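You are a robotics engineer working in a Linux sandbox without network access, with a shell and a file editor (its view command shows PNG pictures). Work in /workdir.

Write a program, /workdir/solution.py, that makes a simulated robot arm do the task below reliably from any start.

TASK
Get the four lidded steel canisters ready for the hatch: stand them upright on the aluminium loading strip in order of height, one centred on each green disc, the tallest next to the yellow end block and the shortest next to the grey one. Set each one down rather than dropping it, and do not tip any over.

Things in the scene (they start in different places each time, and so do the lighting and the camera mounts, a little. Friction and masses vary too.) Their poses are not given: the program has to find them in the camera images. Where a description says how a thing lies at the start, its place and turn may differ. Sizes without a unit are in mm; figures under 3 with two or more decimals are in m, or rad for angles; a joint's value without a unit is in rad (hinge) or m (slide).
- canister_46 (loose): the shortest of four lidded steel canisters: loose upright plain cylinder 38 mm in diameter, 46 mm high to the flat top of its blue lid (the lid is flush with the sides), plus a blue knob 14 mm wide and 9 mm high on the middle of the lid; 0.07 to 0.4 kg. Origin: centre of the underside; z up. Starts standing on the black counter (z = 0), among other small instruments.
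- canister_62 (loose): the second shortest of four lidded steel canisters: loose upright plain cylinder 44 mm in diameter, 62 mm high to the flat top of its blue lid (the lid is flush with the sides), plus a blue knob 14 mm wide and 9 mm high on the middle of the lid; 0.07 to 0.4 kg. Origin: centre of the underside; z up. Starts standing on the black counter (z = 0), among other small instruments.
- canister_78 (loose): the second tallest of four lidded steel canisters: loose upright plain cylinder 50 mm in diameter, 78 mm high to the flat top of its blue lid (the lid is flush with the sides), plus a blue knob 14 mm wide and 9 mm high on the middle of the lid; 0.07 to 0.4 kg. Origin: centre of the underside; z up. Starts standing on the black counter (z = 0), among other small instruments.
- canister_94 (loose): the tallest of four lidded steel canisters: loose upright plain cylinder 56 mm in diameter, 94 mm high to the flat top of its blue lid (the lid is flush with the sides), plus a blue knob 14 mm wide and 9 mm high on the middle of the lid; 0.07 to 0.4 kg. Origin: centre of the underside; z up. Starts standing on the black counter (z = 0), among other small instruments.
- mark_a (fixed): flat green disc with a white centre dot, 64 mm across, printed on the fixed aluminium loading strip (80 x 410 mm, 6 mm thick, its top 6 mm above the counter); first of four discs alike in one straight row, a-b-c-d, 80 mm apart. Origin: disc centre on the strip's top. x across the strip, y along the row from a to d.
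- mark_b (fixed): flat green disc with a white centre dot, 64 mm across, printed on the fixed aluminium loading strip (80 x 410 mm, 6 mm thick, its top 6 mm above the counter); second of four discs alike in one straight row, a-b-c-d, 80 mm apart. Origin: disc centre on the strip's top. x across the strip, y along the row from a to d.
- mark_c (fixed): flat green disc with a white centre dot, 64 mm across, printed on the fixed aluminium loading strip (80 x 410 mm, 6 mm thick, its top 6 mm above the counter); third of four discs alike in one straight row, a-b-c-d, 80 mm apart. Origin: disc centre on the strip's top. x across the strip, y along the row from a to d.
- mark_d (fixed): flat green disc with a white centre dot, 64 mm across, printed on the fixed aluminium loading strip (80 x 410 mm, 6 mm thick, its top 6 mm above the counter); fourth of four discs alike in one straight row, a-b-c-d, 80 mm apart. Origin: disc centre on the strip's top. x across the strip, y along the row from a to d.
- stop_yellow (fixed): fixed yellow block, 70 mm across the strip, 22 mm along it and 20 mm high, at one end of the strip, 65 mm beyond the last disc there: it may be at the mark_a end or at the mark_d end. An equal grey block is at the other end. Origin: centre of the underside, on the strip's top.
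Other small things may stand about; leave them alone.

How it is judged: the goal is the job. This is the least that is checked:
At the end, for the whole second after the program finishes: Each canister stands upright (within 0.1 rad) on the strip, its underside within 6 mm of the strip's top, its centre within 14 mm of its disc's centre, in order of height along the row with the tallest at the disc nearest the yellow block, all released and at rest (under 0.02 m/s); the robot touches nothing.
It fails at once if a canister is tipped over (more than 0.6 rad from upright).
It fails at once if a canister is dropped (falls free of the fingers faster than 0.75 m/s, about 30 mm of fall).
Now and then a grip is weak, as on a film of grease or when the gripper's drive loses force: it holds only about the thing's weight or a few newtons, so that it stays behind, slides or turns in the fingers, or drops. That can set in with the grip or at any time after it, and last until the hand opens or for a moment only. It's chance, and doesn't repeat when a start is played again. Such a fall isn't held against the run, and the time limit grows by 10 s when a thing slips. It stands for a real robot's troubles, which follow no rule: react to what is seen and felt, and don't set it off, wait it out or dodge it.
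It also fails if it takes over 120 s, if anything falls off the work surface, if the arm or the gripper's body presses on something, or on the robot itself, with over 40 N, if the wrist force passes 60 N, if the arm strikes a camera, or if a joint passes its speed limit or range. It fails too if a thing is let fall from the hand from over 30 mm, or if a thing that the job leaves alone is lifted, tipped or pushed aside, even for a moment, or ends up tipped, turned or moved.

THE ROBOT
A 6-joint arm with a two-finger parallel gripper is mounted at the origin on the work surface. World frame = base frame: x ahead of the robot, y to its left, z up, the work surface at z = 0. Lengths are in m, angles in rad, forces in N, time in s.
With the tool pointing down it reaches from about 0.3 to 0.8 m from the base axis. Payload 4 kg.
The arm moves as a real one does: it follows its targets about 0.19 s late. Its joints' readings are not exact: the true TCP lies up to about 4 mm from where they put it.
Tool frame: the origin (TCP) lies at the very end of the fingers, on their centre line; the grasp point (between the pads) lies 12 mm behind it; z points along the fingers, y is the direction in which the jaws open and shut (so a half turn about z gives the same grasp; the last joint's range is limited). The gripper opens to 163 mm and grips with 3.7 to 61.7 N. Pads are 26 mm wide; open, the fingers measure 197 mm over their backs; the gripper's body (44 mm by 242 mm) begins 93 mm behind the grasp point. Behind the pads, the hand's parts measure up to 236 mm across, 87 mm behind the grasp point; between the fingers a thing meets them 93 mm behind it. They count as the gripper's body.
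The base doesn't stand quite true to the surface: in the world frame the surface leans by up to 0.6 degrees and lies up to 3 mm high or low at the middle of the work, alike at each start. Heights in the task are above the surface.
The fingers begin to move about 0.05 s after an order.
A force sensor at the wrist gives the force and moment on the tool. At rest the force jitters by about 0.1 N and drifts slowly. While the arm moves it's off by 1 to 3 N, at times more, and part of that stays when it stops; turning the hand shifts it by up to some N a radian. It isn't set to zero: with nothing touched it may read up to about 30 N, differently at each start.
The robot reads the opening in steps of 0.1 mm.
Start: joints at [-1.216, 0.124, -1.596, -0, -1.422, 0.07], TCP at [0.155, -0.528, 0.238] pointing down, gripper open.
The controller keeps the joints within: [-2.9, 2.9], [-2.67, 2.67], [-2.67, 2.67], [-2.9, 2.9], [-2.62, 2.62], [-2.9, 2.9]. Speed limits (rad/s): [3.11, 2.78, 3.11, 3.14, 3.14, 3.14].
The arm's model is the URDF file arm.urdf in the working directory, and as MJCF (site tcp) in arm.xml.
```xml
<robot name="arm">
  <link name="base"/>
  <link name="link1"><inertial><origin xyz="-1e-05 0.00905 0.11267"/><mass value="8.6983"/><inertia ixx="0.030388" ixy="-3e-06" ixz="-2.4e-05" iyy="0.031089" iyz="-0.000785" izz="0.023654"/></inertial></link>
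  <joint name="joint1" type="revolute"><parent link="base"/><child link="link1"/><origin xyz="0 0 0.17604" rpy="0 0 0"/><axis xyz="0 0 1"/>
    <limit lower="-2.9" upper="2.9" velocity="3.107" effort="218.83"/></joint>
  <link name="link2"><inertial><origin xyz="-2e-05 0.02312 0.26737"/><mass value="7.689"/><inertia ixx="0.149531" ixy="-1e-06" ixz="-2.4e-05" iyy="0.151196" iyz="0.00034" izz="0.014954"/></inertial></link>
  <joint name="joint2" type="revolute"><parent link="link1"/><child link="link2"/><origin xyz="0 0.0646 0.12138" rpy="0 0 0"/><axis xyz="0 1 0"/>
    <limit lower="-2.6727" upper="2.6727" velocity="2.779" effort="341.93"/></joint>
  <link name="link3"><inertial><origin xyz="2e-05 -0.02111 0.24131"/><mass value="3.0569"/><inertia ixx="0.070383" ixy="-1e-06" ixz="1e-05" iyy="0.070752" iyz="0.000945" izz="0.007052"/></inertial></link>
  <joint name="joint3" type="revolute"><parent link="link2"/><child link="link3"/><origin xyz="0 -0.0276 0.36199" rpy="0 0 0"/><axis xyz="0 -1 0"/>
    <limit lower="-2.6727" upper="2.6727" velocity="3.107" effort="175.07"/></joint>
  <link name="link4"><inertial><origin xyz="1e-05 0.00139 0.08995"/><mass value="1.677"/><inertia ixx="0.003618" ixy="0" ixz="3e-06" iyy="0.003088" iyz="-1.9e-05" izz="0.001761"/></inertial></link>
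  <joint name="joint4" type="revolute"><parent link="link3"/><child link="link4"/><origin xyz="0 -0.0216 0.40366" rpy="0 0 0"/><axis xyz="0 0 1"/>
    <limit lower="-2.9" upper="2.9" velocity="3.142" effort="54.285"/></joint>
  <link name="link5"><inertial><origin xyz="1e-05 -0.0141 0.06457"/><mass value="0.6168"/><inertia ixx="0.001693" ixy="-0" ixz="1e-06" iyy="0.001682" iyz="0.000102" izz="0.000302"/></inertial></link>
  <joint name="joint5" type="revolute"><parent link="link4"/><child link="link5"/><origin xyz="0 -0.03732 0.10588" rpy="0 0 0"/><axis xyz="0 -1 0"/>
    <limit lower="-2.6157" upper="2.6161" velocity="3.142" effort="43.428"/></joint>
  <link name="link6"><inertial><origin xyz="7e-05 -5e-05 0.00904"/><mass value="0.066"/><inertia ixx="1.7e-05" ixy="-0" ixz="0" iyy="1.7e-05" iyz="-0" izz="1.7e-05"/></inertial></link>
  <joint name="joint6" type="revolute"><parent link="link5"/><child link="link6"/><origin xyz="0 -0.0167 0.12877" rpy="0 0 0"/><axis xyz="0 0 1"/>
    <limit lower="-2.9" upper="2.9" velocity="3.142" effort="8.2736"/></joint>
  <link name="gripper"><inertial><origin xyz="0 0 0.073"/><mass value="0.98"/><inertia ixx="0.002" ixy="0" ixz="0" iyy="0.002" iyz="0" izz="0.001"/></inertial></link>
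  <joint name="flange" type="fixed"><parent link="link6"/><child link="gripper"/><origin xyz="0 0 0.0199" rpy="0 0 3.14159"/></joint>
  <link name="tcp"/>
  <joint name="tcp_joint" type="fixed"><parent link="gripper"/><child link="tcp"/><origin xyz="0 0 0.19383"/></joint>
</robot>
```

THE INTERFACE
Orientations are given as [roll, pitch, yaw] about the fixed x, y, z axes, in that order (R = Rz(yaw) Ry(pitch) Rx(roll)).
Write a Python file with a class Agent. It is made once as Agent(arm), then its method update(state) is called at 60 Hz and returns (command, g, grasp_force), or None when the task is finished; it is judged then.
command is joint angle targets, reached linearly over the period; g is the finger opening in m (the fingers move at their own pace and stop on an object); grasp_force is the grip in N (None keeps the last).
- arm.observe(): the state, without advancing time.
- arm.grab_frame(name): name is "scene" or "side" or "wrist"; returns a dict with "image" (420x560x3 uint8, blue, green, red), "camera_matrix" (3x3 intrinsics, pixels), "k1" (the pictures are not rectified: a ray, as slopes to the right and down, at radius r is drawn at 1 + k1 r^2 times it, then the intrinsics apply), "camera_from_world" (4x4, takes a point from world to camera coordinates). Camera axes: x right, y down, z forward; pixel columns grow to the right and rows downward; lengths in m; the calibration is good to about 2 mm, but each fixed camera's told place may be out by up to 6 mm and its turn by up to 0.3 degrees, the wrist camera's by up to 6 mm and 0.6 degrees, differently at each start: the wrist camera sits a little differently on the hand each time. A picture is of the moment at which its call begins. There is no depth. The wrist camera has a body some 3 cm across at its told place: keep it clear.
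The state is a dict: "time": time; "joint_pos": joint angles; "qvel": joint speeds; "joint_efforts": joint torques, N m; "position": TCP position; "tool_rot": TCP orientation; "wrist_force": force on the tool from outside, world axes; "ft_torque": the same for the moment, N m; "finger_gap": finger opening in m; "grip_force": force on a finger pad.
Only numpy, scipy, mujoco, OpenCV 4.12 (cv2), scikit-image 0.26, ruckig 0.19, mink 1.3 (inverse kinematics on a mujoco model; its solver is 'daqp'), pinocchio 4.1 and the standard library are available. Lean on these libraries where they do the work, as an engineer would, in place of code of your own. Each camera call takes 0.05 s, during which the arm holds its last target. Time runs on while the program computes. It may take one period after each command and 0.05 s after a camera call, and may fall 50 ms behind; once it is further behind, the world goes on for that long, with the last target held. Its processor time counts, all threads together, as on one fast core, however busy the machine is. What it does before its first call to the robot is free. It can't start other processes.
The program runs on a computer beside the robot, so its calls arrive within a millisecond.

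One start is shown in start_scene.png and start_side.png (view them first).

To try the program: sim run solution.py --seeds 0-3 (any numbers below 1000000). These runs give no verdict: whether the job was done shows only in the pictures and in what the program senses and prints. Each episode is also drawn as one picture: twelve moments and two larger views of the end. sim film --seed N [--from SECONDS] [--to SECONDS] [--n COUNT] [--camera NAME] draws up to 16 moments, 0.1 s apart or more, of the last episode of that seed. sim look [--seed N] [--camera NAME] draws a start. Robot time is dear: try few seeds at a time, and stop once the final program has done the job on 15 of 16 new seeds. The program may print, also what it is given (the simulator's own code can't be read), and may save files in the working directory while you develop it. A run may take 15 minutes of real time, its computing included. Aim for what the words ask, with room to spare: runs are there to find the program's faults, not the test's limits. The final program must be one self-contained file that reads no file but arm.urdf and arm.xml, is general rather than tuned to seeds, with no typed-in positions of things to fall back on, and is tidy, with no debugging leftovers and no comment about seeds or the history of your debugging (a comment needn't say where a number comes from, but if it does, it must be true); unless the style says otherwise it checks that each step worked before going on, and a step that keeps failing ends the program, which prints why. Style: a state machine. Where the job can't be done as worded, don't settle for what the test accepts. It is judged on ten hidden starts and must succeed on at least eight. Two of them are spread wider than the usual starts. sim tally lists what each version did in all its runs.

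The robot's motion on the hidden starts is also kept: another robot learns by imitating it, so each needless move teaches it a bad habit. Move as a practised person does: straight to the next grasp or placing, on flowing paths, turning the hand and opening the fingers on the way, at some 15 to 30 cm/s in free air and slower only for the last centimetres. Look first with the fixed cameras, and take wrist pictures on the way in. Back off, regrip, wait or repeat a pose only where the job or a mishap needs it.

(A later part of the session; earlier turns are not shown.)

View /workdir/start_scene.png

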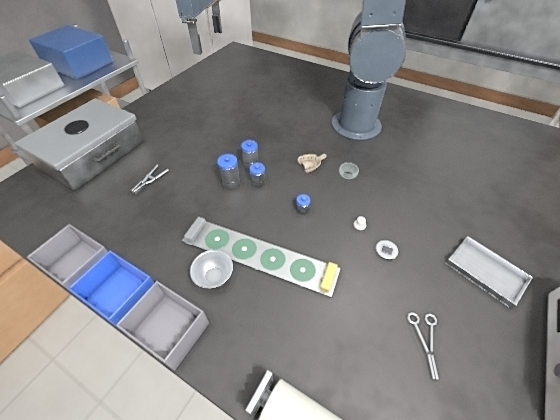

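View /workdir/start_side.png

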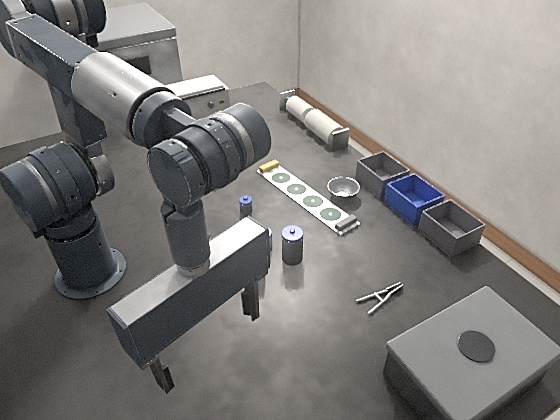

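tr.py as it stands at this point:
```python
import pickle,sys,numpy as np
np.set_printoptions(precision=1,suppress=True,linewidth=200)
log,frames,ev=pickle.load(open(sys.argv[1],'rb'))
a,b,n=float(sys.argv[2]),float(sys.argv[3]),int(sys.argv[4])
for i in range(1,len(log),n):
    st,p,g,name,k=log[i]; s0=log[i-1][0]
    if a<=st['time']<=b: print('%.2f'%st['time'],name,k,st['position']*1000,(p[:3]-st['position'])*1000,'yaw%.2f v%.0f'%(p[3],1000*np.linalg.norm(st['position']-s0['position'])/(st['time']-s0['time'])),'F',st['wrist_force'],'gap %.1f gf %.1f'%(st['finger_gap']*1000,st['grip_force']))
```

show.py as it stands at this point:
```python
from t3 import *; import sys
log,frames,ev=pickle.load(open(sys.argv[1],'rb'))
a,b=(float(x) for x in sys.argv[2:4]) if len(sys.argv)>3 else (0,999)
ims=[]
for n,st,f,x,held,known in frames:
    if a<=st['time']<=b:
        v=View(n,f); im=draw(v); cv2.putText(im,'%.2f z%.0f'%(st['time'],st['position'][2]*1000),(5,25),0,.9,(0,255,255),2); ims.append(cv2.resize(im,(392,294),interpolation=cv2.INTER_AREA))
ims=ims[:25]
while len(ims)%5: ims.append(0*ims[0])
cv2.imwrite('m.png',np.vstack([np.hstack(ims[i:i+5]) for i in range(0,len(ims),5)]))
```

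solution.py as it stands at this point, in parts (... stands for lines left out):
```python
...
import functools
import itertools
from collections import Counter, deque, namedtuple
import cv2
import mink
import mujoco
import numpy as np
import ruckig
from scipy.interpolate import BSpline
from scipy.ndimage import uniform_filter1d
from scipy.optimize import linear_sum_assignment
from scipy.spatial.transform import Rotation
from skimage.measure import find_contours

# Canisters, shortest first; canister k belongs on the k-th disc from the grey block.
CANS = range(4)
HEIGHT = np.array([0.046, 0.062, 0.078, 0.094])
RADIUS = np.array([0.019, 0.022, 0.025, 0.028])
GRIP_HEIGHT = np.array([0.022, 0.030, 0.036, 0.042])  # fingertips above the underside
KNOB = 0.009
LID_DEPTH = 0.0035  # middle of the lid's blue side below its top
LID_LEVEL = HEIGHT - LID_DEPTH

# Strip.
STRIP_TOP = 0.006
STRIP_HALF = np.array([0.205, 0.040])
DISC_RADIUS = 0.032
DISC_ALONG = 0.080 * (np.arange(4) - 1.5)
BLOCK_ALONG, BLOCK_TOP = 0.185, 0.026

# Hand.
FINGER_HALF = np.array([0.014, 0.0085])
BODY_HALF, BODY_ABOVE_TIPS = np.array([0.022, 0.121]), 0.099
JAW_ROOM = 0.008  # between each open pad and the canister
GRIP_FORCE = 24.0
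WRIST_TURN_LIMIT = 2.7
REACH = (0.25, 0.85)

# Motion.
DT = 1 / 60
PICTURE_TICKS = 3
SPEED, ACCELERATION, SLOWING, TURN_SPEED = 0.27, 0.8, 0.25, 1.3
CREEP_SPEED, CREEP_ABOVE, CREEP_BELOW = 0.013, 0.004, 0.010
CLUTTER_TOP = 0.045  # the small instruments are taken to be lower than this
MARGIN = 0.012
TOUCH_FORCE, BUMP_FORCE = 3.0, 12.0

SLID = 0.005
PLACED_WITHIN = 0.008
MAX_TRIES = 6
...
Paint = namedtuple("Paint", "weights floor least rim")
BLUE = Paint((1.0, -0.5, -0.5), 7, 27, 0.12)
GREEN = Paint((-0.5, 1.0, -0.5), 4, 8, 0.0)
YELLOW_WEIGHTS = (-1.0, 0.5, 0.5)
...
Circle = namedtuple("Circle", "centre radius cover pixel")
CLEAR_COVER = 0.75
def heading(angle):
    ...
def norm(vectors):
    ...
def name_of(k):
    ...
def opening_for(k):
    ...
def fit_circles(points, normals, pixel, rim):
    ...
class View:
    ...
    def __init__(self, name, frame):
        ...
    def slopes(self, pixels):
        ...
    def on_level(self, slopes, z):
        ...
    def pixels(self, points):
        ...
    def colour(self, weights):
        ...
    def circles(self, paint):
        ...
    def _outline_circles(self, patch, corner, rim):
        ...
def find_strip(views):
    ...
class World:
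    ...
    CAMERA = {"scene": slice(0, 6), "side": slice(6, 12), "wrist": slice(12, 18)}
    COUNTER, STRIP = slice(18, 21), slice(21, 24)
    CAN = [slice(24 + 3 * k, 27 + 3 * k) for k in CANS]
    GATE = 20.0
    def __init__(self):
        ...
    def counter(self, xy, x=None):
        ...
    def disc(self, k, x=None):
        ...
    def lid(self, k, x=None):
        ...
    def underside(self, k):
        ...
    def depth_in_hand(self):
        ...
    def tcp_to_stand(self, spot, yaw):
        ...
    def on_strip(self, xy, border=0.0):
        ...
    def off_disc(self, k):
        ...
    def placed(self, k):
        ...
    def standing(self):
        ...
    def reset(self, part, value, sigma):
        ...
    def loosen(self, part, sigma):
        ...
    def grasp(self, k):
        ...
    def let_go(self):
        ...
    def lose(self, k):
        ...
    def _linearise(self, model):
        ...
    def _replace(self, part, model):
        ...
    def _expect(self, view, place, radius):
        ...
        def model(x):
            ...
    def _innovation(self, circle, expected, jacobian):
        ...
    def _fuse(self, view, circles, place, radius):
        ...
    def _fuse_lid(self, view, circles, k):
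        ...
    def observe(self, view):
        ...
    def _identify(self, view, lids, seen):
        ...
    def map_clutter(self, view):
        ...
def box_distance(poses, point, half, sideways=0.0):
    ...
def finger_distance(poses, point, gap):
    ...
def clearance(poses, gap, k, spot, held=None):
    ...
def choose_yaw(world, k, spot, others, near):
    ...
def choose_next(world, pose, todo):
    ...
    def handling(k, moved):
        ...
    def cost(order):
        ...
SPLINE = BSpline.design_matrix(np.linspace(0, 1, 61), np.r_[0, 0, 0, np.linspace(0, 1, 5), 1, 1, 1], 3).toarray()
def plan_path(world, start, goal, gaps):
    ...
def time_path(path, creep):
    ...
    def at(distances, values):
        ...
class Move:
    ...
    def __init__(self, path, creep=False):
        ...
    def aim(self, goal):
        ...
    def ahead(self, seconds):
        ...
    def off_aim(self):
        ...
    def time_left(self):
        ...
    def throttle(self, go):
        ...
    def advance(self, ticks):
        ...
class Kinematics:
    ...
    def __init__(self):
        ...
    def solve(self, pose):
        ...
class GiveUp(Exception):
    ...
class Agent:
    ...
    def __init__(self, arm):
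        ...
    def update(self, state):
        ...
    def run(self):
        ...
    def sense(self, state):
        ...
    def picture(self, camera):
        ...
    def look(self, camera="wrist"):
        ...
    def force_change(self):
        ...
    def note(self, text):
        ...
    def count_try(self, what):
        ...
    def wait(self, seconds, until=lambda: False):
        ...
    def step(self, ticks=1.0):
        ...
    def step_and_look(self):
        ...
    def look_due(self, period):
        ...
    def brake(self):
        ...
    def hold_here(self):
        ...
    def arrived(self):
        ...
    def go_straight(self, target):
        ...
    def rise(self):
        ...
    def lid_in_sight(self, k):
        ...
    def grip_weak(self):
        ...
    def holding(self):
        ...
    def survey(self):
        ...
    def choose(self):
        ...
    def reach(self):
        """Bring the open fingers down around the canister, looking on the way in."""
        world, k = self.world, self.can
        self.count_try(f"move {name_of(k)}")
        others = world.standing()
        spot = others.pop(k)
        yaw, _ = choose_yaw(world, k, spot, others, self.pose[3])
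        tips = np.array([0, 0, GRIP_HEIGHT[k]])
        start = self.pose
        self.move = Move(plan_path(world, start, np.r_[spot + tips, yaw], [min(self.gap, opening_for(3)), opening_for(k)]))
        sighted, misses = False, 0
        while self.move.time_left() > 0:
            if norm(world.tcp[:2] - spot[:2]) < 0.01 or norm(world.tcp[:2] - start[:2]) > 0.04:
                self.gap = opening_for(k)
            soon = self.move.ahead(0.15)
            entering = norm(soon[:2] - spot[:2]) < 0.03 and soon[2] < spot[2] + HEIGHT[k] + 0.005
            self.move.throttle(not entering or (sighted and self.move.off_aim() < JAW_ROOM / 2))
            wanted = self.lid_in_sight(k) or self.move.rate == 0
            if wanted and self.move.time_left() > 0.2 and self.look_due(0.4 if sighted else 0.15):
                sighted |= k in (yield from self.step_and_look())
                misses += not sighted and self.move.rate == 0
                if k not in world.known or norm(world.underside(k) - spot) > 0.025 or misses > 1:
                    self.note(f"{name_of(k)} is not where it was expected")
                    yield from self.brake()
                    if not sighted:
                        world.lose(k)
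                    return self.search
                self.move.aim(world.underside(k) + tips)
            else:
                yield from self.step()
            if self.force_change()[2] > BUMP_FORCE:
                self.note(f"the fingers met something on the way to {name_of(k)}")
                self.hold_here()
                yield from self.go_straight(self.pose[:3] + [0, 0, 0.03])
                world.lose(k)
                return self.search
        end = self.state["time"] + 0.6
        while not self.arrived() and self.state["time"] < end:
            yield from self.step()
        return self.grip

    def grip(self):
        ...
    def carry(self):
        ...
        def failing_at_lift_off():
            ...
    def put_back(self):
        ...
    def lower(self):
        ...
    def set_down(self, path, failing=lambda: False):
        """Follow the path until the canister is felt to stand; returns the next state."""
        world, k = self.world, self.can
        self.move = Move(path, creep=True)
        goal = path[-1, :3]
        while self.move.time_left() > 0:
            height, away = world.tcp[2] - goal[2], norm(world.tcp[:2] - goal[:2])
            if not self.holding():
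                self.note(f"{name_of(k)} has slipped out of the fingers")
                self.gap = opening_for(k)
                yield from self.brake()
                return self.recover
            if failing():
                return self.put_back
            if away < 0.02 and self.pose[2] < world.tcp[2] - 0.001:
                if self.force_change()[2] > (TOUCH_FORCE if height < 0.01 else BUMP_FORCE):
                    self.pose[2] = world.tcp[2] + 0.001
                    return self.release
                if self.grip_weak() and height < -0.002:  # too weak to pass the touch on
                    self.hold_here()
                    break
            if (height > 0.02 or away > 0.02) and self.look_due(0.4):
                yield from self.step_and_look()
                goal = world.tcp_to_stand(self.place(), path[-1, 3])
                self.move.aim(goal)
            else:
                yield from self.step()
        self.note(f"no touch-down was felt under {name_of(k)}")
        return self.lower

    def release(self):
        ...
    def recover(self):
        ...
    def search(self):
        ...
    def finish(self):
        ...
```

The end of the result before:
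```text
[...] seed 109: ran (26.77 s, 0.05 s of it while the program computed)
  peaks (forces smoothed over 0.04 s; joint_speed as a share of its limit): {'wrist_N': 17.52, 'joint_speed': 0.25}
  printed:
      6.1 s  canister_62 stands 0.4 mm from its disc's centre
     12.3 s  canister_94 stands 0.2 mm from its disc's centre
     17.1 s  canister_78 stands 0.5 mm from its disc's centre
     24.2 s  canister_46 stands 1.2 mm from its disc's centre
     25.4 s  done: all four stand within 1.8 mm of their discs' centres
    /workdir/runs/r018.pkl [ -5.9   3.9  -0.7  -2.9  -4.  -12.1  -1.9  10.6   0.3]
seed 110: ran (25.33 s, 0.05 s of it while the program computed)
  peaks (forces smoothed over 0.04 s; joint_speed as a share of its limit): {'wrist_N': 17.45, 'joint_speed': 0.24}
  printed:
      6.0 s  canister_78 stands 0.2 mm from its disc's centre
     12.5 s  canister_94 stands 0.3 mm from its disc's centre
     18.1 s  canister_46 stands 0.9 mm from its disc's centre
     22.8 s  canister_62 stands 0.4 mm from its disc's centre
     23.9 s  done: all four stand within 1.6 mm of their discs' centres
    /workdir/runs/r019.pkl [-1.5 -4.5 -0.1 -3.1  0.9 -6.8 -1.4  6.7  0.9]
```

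```bash
cd /workdir; cat > audit.py <<'E'
from solution import *; import pickle,sys
np.set_printoptions(precision=1,suppress=True,linewidth=200)
ims=[]
for r in map(int,sys.argv[1:]):
    log,frames,ev=pickle.load(open(f'runs/r{r:03d}.pkl','rb'))
    ft=np.array([f[1]['time'] for f in frames]); w=World(); worst=(9,); offs=[]; slow=0; lowc=9; rmin=9; touch=[]
    for i,(st,p,g,name,k) in enumerate(log[1:],1):
        j=min(np.searchsorted(ft,st['time']+1e-6),len(frames)-1); w.x=frames[j][3]; w.held=frames[j][4]; w.known=frames[j][5]
        pose=np.r_[st['position'],st['tool_rot'][2]]; rmin=min(rmin,norm(pose[:2]))
        for q,sp in w.standing().items():
            if q==k and (name not in('reach','finish') or (name=='reach' and w.held==k)): continue
            if name not in('reach','carry','finish'): continue
            c=float(clearance(pose,st['finger_gap'],q,sp,k if name=='carry' else None))
            if q==k or (name=='reach' and norm(sp[:2]-pose[:2])<.012 and q!=k): continue
            if c<worst[0]: worst=(c,q,name,k,round(st['time'],1))
        s0=log[i-1][0]; v=norm(st['position']-s0['position'])/(st['time']-s0['time'])
        if name in('reach','carry') and v<.06 and pose[2]>.075: slow+=st['time']-s0['time']
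        if name=='carry' and log[i-1][3]=='grip':
            j=np.searchsorted(ft,st['time']-.001)-1; x=frames[-1][3]
            F=np.array([l[0]['wrist_force'] for l in log[i-12:i+5]]); touch.append(abs(F-F[0])[:,:2].max())
            w2=World(); w2.x=frames[min(j+2,len(frames)-1)][3]; offs.append(w2.x[World.CAN[k]][0]*1000)
    print(r,'clear %.0f'%(worst[0]*1000),worst[1:],'slow-in-air %.2f'%slow,'rmin %.2f'%rmin,'x-off',np.array(offs),'side F at grip',np.array(touch),'q6max %.2f'%max(abs(l[0]['joint_pos'][5]) for l in log),'pics',len(frames))
    sc=[f[2]['image'] for f in frames if f[0]=='scene']
    if len(sc)>1:
        a,b=(cv2.cvtColor(x,6) for x in (sc[0],sc[-1])); ims.append(np.dstack([a,a,b])[70:370,90:540])
ims=ims[:12]
while len(ims)%4: ims.append(0*ims[0])
cv2.imwrite('m.png',np.vstack([np.hstack(ims[i:i+4]) for i in range(0,len(ims),4)]))
E
python audit.py 8 10 11 12 13 14 15 16 17 18 19; python tr.py runs/r015.pkl 5 6.4 6
```

View /workdir/m.png

```text
8 clear 25 (2, 'reach', 3, 16.9) slow-in-air 0.43 rmin 0.46 x-off [-0.8  0.5  0.6  0.1] side F at grip [2.2 5.2 1.  8.2] q6max 1.83 pics 39
10 clear 11 (2, 'carry', 1, 5.0) slow-in-air 0.43 rmin 0.43 x-off [-0.4  0.  -0.1  0.2] side F at grip [1.4 2.3 2.7 1.3] q6max 1.85 pics 39
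11 clear 5 (2, 'reach', 0, 6.3) slow-in-air 0.51 rmin 0.48 x-off [-0.   0.3  0.3  0.5 -0.1] side F at grip [1.9 0.3 0.8 1.6 0.8] q6max 1.03 pics 44
12 clear 11 (1, 'carry', 0, 15.9) slow-in-air 0.43 rmin 0.45 x-off [ 0.2 -0.1  0.6  0.3] side F at grip [2.  1.8 2.7 0.8] q6max 2.66 pics 46
13 clear 8 (2, 'reach', 0, 7.3) slow-in-air 0.43 rmin 0.42 x-off [-0.7 -0.7 -0.3 -0.9 -0.1] side F at grip [1.4 3.7 1.7 4.7 2.4] q6max 1.87 pics 47
14 clear 7 (3, 'reach', 0, 13.6) slow-in-air 0.43 rmin 0.45 x-off [-0.1  0.3 -0.2 -0. ] side F at grip [2.  2.6 0.5 0.8] q6max 2.55 pics 44
15 clear 8 (3, 'reach', 1, 18.4) slow-in-air 0.43 rmin 0.44 x-off [ 1.5 -0.   0.7  0.1] side F at grip [1.3 2.7 0.9 0.6] q6max 1.89 pics 43
16 clear 12 (3, 'carry', 0, 9.2) slow-in-air 0.43 rmin 0.41 x-off [ 0.  -0.2  0.1 -0.9 -0.2] side F at grip [1.7 1.  4.1 1.2 2.9] q6max 2.77 pics 48
17 clear 7 (3, 'reach', 2, 9.6) slow-in-air 0.83 rmin 0.49 x-off [-0.3  0.2 -0.   0.  -0.1] side F at grip [2.  1.9 1.2 0.6 0.7] q6max 1.81 pics 48
18 clear 13 (1, 'carry', 0, 22.7) slow-in-air 0.43 rmin 0.45 x-off [-0.4 -0.3  0.  -0.3] side F at grip [5.9 8.2 3.6 2.4] q6max 2.38 pics 46
19 clear 8 (3, 'reach', 0, 13.1) slow-in-air 0.43 rmin 0.44 x-off [-0.2 -0.2 -0.3 -0.1] side F at grip [6.4 1.  1.8 0.5] q6max 1.98 pics 41
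5.02 carry 2 [649.7 -47.9 121.5] [17.  44.  -7.1] yaw-1.29 v261 F [ 3.3 -2.3  1. ] gap 49.6 gf 24.0
5.12 carry 2 [658.9 -24.4 119.5] [ 14.8  38.8 -10.3] yaw-1.29 v244 F [ 2.1 -2.7 -1.1] gap 49.6 gf 24.0
5.27 carry 2 [670.3   6.  113.4] [  9.8  25.  -19.5] yaw-1.29 v208 F [ 1.7 -1.1  0.5] gap 49.6 gf 24.0
5.37 carry 2 [675.4  20.3 104.8] [  6.   13.9 -24.4] yaw-1.29 v167 F [ 0.7 -1.2 -0.9] gap 49.6 gf 24.0
5.47 carry 2 [678.9  28.6  92.3] [  3.    6.6 -23.8] yaw-1.29 v148 F [ 0.5 -0.9 -2.4] gap 49.6 gf 24.0
5.57 carry 2 [681.1  32.5  80.1] [  0.8   3.1 -21. ] yaw-1.29 v115 F [-0.2 -0.9 -1.3] gap 49.6 gf 24.0
5.72 carry 2 [682.9  34.4  65.1] [ -1.    1.2 -15.5] yaw-1.29 v94 F [ 1.4 -2.8 -1.2] gap 49.6 gf 24.0
5.82 carry 2 [682.1  34.7  56.7] [ -0.3   0.6 -10.1] yaw-1.29 v73 F [ 0.6 -2.6 -0.9] gap 49.6 gf 24.0
5.92 carry 2 [681.8  34.9  51. ] [ 0.   0.4 -6.2] yaw-1.29 v43 F [ 1.4 -2.6 -1.1] gap 49.6 gf 24.0
6.02 carry 2 [682.   35.   47.8] [-0.1  0.3 -4.3] yaw-1.29 v26 F [ 0.6 -2.3 -0.9] gap 49.6 gf 24.0
6.12 carry 2 [682.2  35.2  45.9] [-0.3  0.1 -3.7] yaw-1.29 v15 F [ 1.2 -2.4 -0.8] gap 49.6 gf 24.0
6.22 release 2 [682.3  35.3  45.2] [-0.4 -0.   1.2] yaw-1.29 v11 F [ 2.1 -2.2  3.1] gap 50.3 gf 0.0
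6.37 reach 0 [682.2  35.3  44.9] [-0.3 -0.   1.8] yaw-1.29 v1 F [ 0.9 -2.4  0.9] gap 64.7 gf 0.0
```

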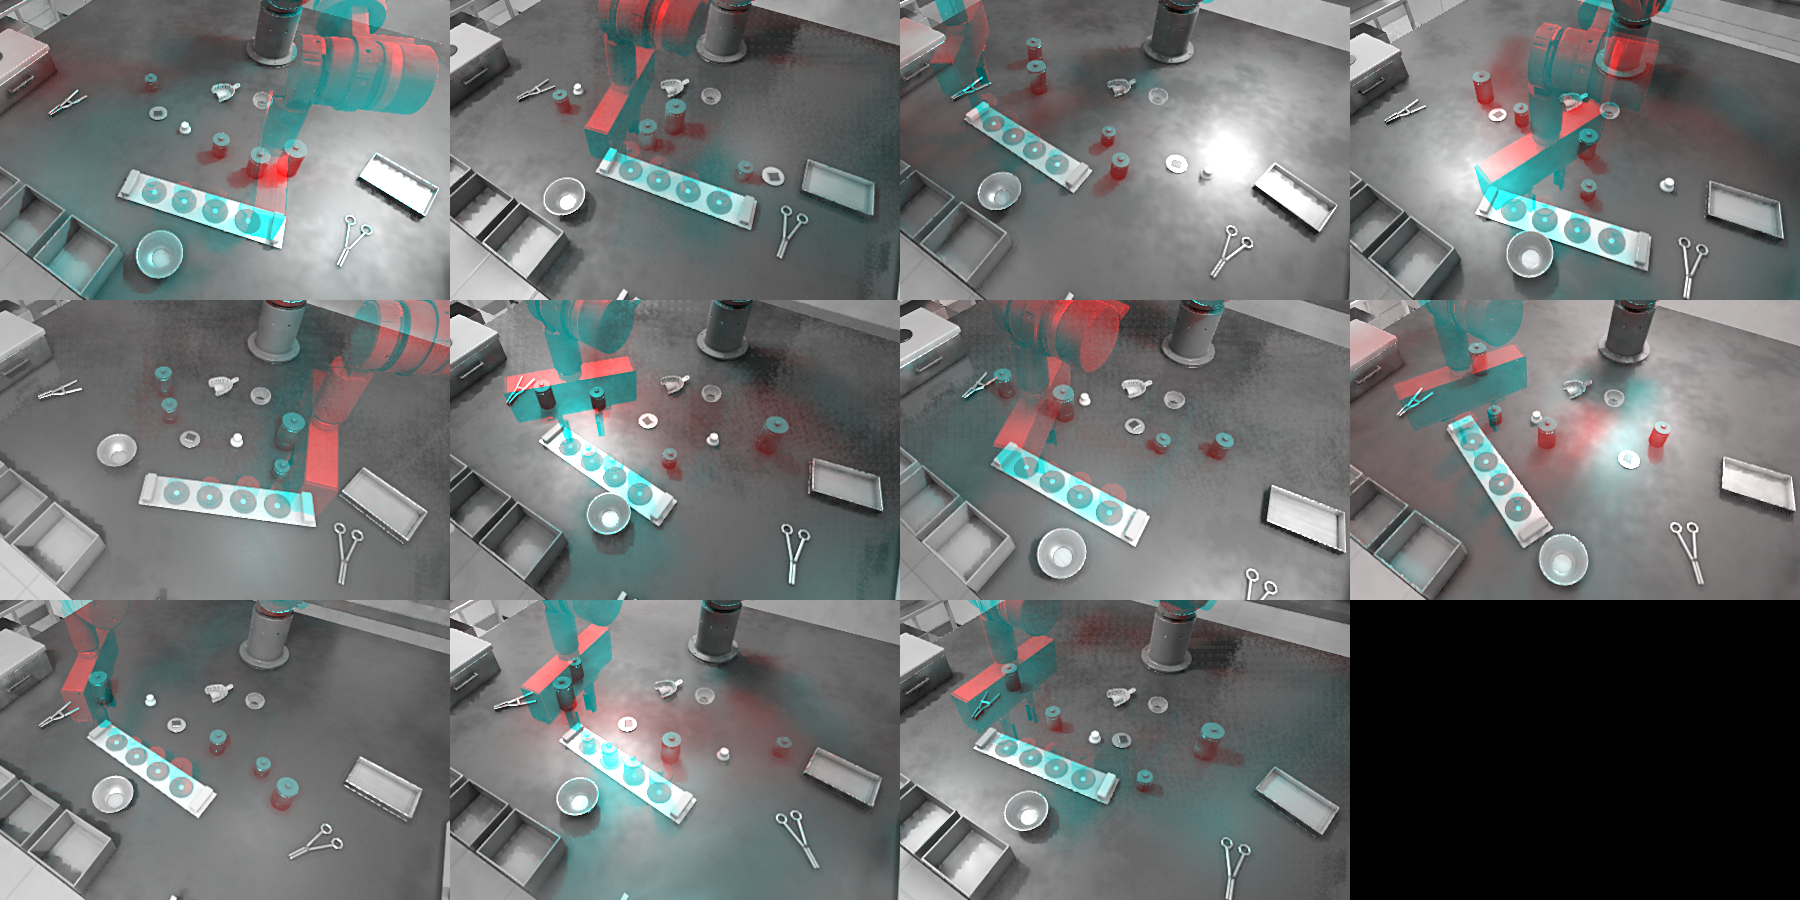

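```bash
cd /workdir; cat > t9.py <<'E'
from solution import *; import pickle,sys
from scipy.optimize import minimize
from scipy.ndimage import map_coordinates
np.set_printoptions(precision=1,suppress=True,linewidth=200)
out=[]
for r,px in ((14,(248,283)),(12,(270,325))):
    log,frames,ev=pickle.load(open(f'runs/r{r:03d}.pkl','rb'))
    v=View('scene',frames[0][2]); c=v.on_level(v.slopes([px])[0],.04); print(c)
    w=World(); w.x=frames[-1][3]; k=np.argmin([norm(w.disc(k)[:2]-c) for k in CANS]); print('disc',k,w.disc(k),w.x[21:24])
    sel=[]
    for i,(n,st,f,x,held,known) in enumerate(frames):
        if n=='wrist':
            v=View(n,f); p=v.pixels(np.r_[c,.04])[0]
            if -20<p[0]<580 and 0<p[1]<330: sel.append((i,st['time'],st['position'][2]))
    print(sel)
    for i,t,z in [sel[j] for j in np.linspace(0,len(sel)-1,3).astype(int)]+[(0,0,0)]:
        im=frames[i][2]['image'].copy(); cv2.putText(im,f'{r} {i} t{t:.1f} z{z*1000:.0f}',(5,25),0,.8,(0,255,255),2); out.append(im)
cv2.imwrite('m.png',np.vstack([np.hstack(out[:4]),np.hstack(out[4:])]))
E
python t9.py
```

View /workdir/m.png

```text
[0.8 0. ]
disc 3 [0.7 0.1 0. ] [ 0.7 -0.1  1.5]
[(10, 5.3167, np.float64(0.09529801369391538)), (19, 11.8167, np.float64(0.11880068815800307)), (20, 12.25, np.float64(0.0730091201162321)), (21, 12.9833, np.float64(0.050164455785821564)), (22, 13.7333, np.float64(0.07650818927793956))]
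[0.8 0.1]
disc 2 [0.7 0.1 0. ] [ 0.7  0.1 -1.3]
[(21, 11.25, np.float64(0.10412353916572656)), (44, 23.4333, np.float64(0.11752681945805774))]
```

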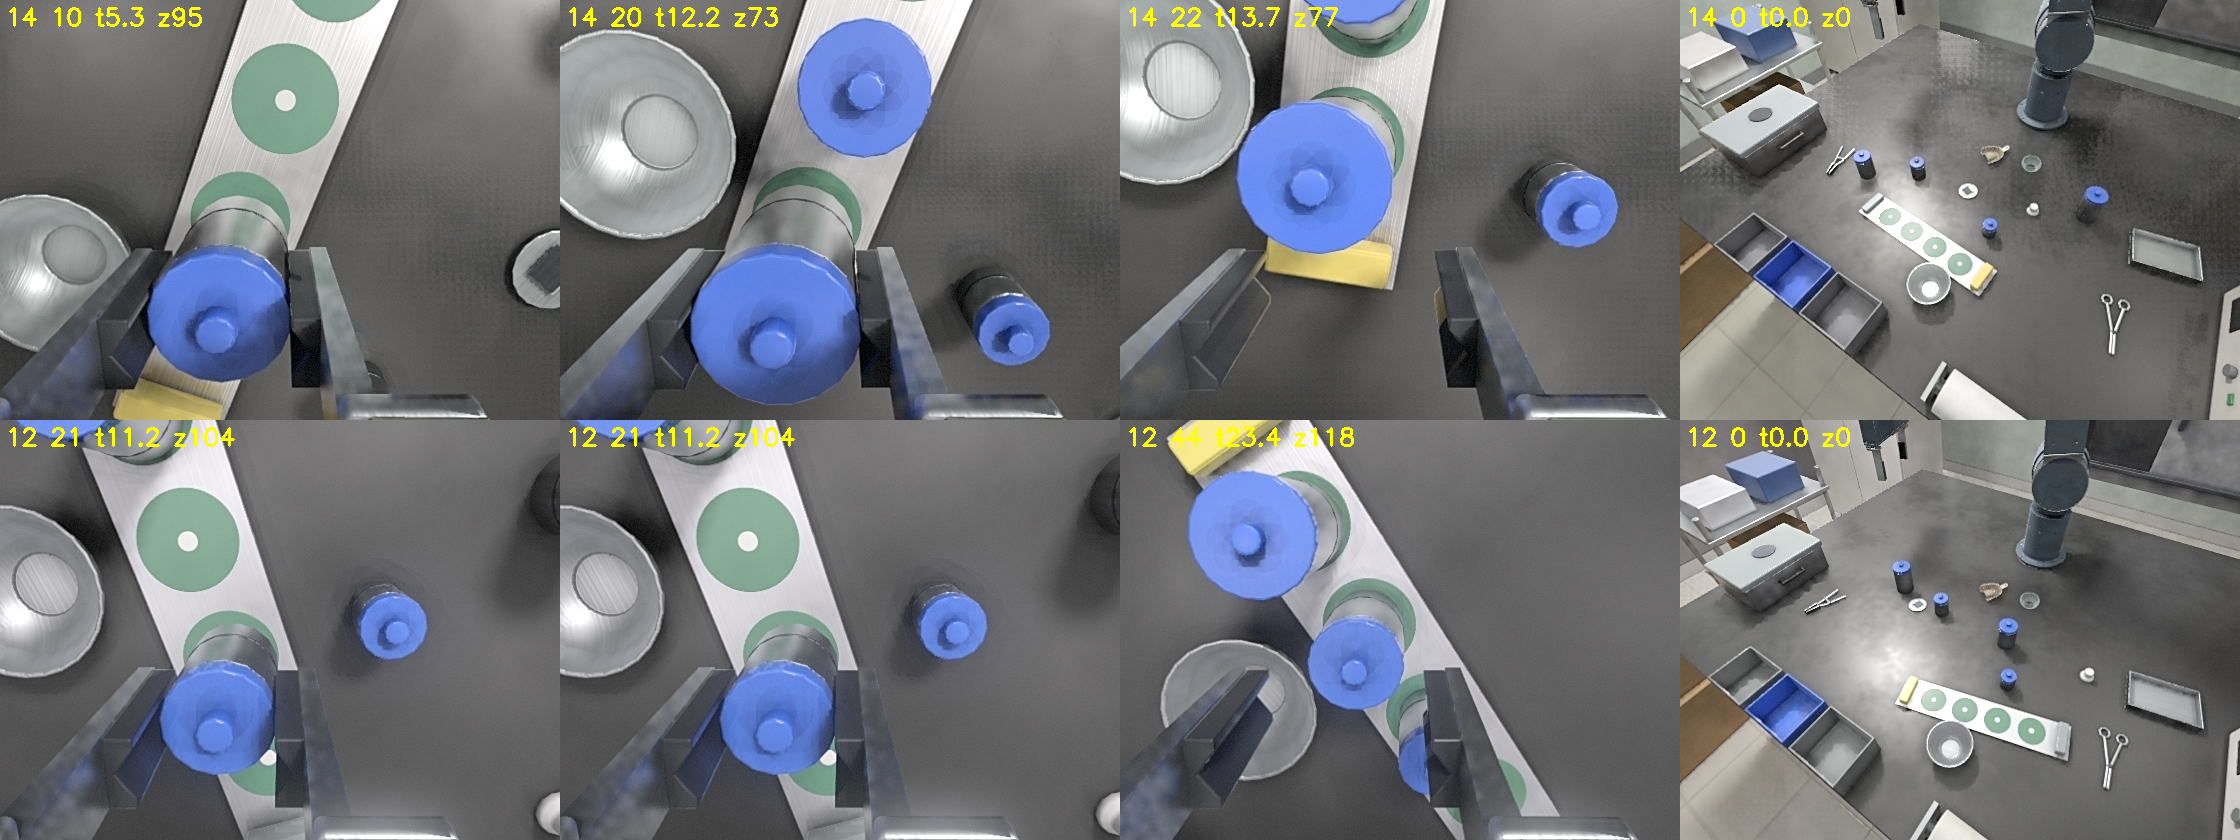

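```bash
cd /workdir; cat > t10.py <<'E'
from solution import *; import pickle,sys
from scipy.optimize import least_squares
np.set_printoptions(precision=1,suppress=True,linewidth=200)
def go(r,obs):
    log,frames,ev=pickle.load(open(f'runs/r{r:03d}.pkl','rb')); w=World(); w.x=frames[-1][3]
    def res(p):
        o=[]
        for i,px in obs:
            v=View(frames[i][0],frames[i][2]); e=w.x[World.CAMERA[v.name]]; v.pos=v.pos+v.rot@e[:3]; v.rot=v.rot@Rotation.from_rotvec(e[3:]).as_matrix()
            o+=list(norm(v.on_level(v.slopes(px),p[2])-p[:2])-p[3])
        return o
    s=least_squares(res,[.78,.05,.04,.05]); p=s.x; n=heading(w.x[23]+np.pi/2)
    print(r,p*1000,'height',(p[2]-w.counter(p[:2]))*1000,'rim to row',(abs((p[:2]-w.x[21:23])@n)-p[3])*1000,np.std(s.fun)*1000)
go(14,[(20,[(60,30),(175,150),(80,238),(150,205),(145,80),(0,205)]),(22,[(134,90),(50,183),(105,160),(105,10)]),(10,[(45,195),(105,218),(0,207),(30,350)]),(0,[(227,283),(271,283),(249,264),(249,305)])])
go(12,[(21,[(5,85),(104,180),(25,256),(75,115)]),(44,[(41,280),(115,220),(196,295),(120,360)]),(0,[(246,325),(293,325),(270,302),(270,348)])])
# white knob: top centre in two wrist views
log,frames,ev=pickle.load(open('runs/r005.pkl','rb')); w=World(); w.x=frames[-1][3]
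ft=np.array([f[1]['time'] for f in frames]); A=[];b=[]
for t,px in ((2.28,(170,96)),(3.53,(1002-784,67)),(7.40,(1424-1176,344-294)),(2.72,(605-392,67))):
    i=np.argmin(abs(ft-t)); v=View('wrist',frames[i][2]); s=v.slopes([np.array(px)/.7])[0]
    A+=[[1,0,s[0]],[0,1,s[1]]]; b+=list(v.pos[:2]+s*v.pos[2])
p=np.linalg.lstsq(np.array(A),np.array(b),rcond=None)[0]; print(p*1000)
E
python t10.py
```

```text
14 [762.7  42.1  37.3  49.7] height 36.44353571106231 rim to row 44.4894104987491 1.7032850868937888
12 [775.  120.7  35.3  49.9] height 36.02925260451681 rim to row 47.983585822340906 1.0966002863012427
[ 443.5 -193.9   15.1]
```

```bash
cd /workdir; python - <<'E'
s=open('solution.py').read()
def rep(a,b):
    global s
    assert s.count(a)==1,(s.count(a),a)
    s=s.replace(a,b)
rep("[0.022, 0.030, 0.036, 0.042]","[0.024, 0.036, 0.040, 0.044]")
rep("JAW_ROOM = 0.008  # between each open pad and the canister","JAW_ROOM, RELEASE_ROOM = 0.008, 0.006  # between each open pad and the canister")
rep("CLUTTER_TOP = 0.045","CLUTTER_TOP = 0.042")
rep('''        self.gap = opening_for(k)
        yield from self.wait(1.0, lambda: self.state["finger_gap"] > self.gap - JAW_ROOM)
''','''        self.gap = 2 * (RADIUS[k] + RELEASE_ROOM)
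        yield from self.wait(1.0, lambda: self.state["finger_gap"] > self.gap - RELEASE_ROOM)
''')
open('solution.py','w').write(s)
E
cat > inj1.txt <<'E'

_B2 = Agent
class Agent(_B2):
    """dev only: swapped labels, one unseen canister, and two forced drops"""
    drops=0; until=-1
    def survey(self):
        nxt = yield from super().survey()
        w=self.world; a,b=w.x[World.CAN[1]].copy(),w.x[World.CAN[2]].copy()
        w.reset(World.CAN[1],b+[.015,.01,0],[.003,.003,.0005]); w.reset(World.CAN[2],a-[.015,.01,0],[.003,.003,.0005]); w.lose(0)
        return nxt
    def update(self, st):
        c=super().update(st)
        if c is None: return c
        w=self.world
        if w.held is not None and self.log[-1][3]=='carry' and st['time']>self.until+6 and self.drops<2:
            d=norm(w.tcp[:2]-w.disc(w.held)[:2])
            if d<(0.14,0.035)[self.drops]:
                self.drops+=1; self.until=st['time']+.15; print('inject drop',st['time'],w.held)
        if st['time']<self.until: c=(c[0],st['finger_gap']+.004 if self.until-st['time']>.08 else c[1],c[2])
        return c
E
cat solution.py wrap.txt inj1.txt > dev_inject.py; sim run dev_inject.py --seeds 3
```

```text
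seed 3: ran (13.22 s)
  peaks (forces smoothed over 0.04 s; joint_speed as a share of its limit): {'wrist_N': 3.25, 'joint_speed': 0.16}
  printed:
      1.8 s  canister_62 is not where it was expected
    inject drop 5.0167 2
      5.2 s  canister_78 has slipped out of the fingers
    Giving up: could not find canister_78 in 6 tries
    /workdir/runs/r020.pkl [-2.   1.9  1.5  4.1  4.  -6.2 -2.6  9.3  3.5]
seed 3 drawn, picture: /workdir/pics/film_30_3.png
1 run
```

```bash
cd /workdir; python show.py runs/r020.pkl; python tr.py runs/r020.pkl 4.8 5.9 3; sim film --seed 3 --from 4.9 --to 6.4 --n 16 --camera wrist
```

View /workdir/m.png

```text
4.82 carry 2 [ 530.8 -188.3  113.1] [40.8 35.5 -3.7] yaw-1.29 v262 F [ 3.9  0.6 -3.1] gap 49.6 gf 24.0
4.87 carry 2 [ 541.2 -179.8  112.6] [40.4 36.1 -4. ] yaw-1.29 v269 F [ 4.2  1.7 -3. ] gap 49.6 gf 24.0
4.92 carry 2 [ 551.6 -171.2  112.1] [39.6 35.5 -4.2] yaw-1.29 v270 F [ 4.5  0.8 -3.3] gap 49.6 gf 24.0
4.97 carry 2 [ 562.  -162.4  111.5] [38.6 34.1 -4.6] yaw-1.29 v268 F [ 4.  -0.2 -2.4] gap 49.6 gf 24.0
5.02 carry 2 [ 572.2 -153.6  110.8] [37.2 32.4 -5.1] yaw-1.29 v265 F [ 6.1  0.1 -2.9] gap 49.6 gf 24.0
5.07 carry 2 [ 582.1 -145.3  110. ] [39.6 33.8 -6.4] yaw-1.29 v254 F [ 6.7 -1.3 -1.6] gap 49.6 gf 24.0
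5.17 carry 2 [ 601.3 -129.6  108.4] [31.2 26.7 -7.5] yaw-1.29 v237 F [ 5.6 -0.5  0.2] gap 53.1 gf 0.0
5.22 carry 2 [ 610.  -122.7  107.2] [26.7 23.1 -7.9] yaw-1.29 v217 F [ 4.8 -2.1  0.6] gap 53.1 gf 0.0
5.27 carry 2 [ 618.  -116.3  105.8] [20.5 17.9 -7.6] yaw-1.29 v200 F [ 6.5 -0.7 -0.7] gap 57.3 gf 0.0
5.32 carry 2 [ 625.  -110.6  104.2] [13.8 12.4 -6.1] yaw-1.29 v173 F [ 6.3 -0.9  0.7] gap 62.9 gf 0.0
5.37 recover 2 [ 630.4 -106.2  102.4] [ 8.4  8.  -4.3] yaw-1.29 v129 F [6.6 0.5 0.9] gap 64.9 gf 0.0
5.42 recover 2 [ 633.9 -103.1  100.6] [ 4.9  4.9 -2.6] yaw-1.29 v82 F [5.3 0.9 0.6] gap 65.6 gf 0.0
5.47 recover 2 [ 635.6 -101.2   99.3] [ 3.2  3.  -1.2] yaw-1.29 v47 F [ 4.8  0.5 -0.5] gap 65.8 gf 0.0
5.52 recover 2 [ 636.4 -100.2   98.5] [ 2.4  1.9 -0.5] yaw-1.29 v23 F [ 4.6  0.1 -0.5] gap 66.0 gf 0.0
5.57 recover 2 [636.8 -99.6  98.5] [ 1.9  1.4 -0.4] yaw-1.29 v13 F [5.  0.  0.1] gap 66.0 gf 0.0
5.62 recover 2 [637.2 -99.4  98.7] [ 1.5  1.2 -0.7] yaw-1.29 v11 F [ 4.8 -0.1 -0. ] gap 66.0 gf 0.0
5.82 search 2 [638.6 -98.9  99.3] [ 0.1  0.6 -1.1] yaw-1.29 v7 F [ 5.1 -0.3  0.3] gap 66.0 gf 0.0
5.87 search 2 [638.7 -98.8  99. ] [0.1 0.5 0.5] yaw-1.29 v6 F [4.7 0.1 0.2] gap 66.0 gf 0.0
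picture: /workdir/pics/part_0_3.png
```

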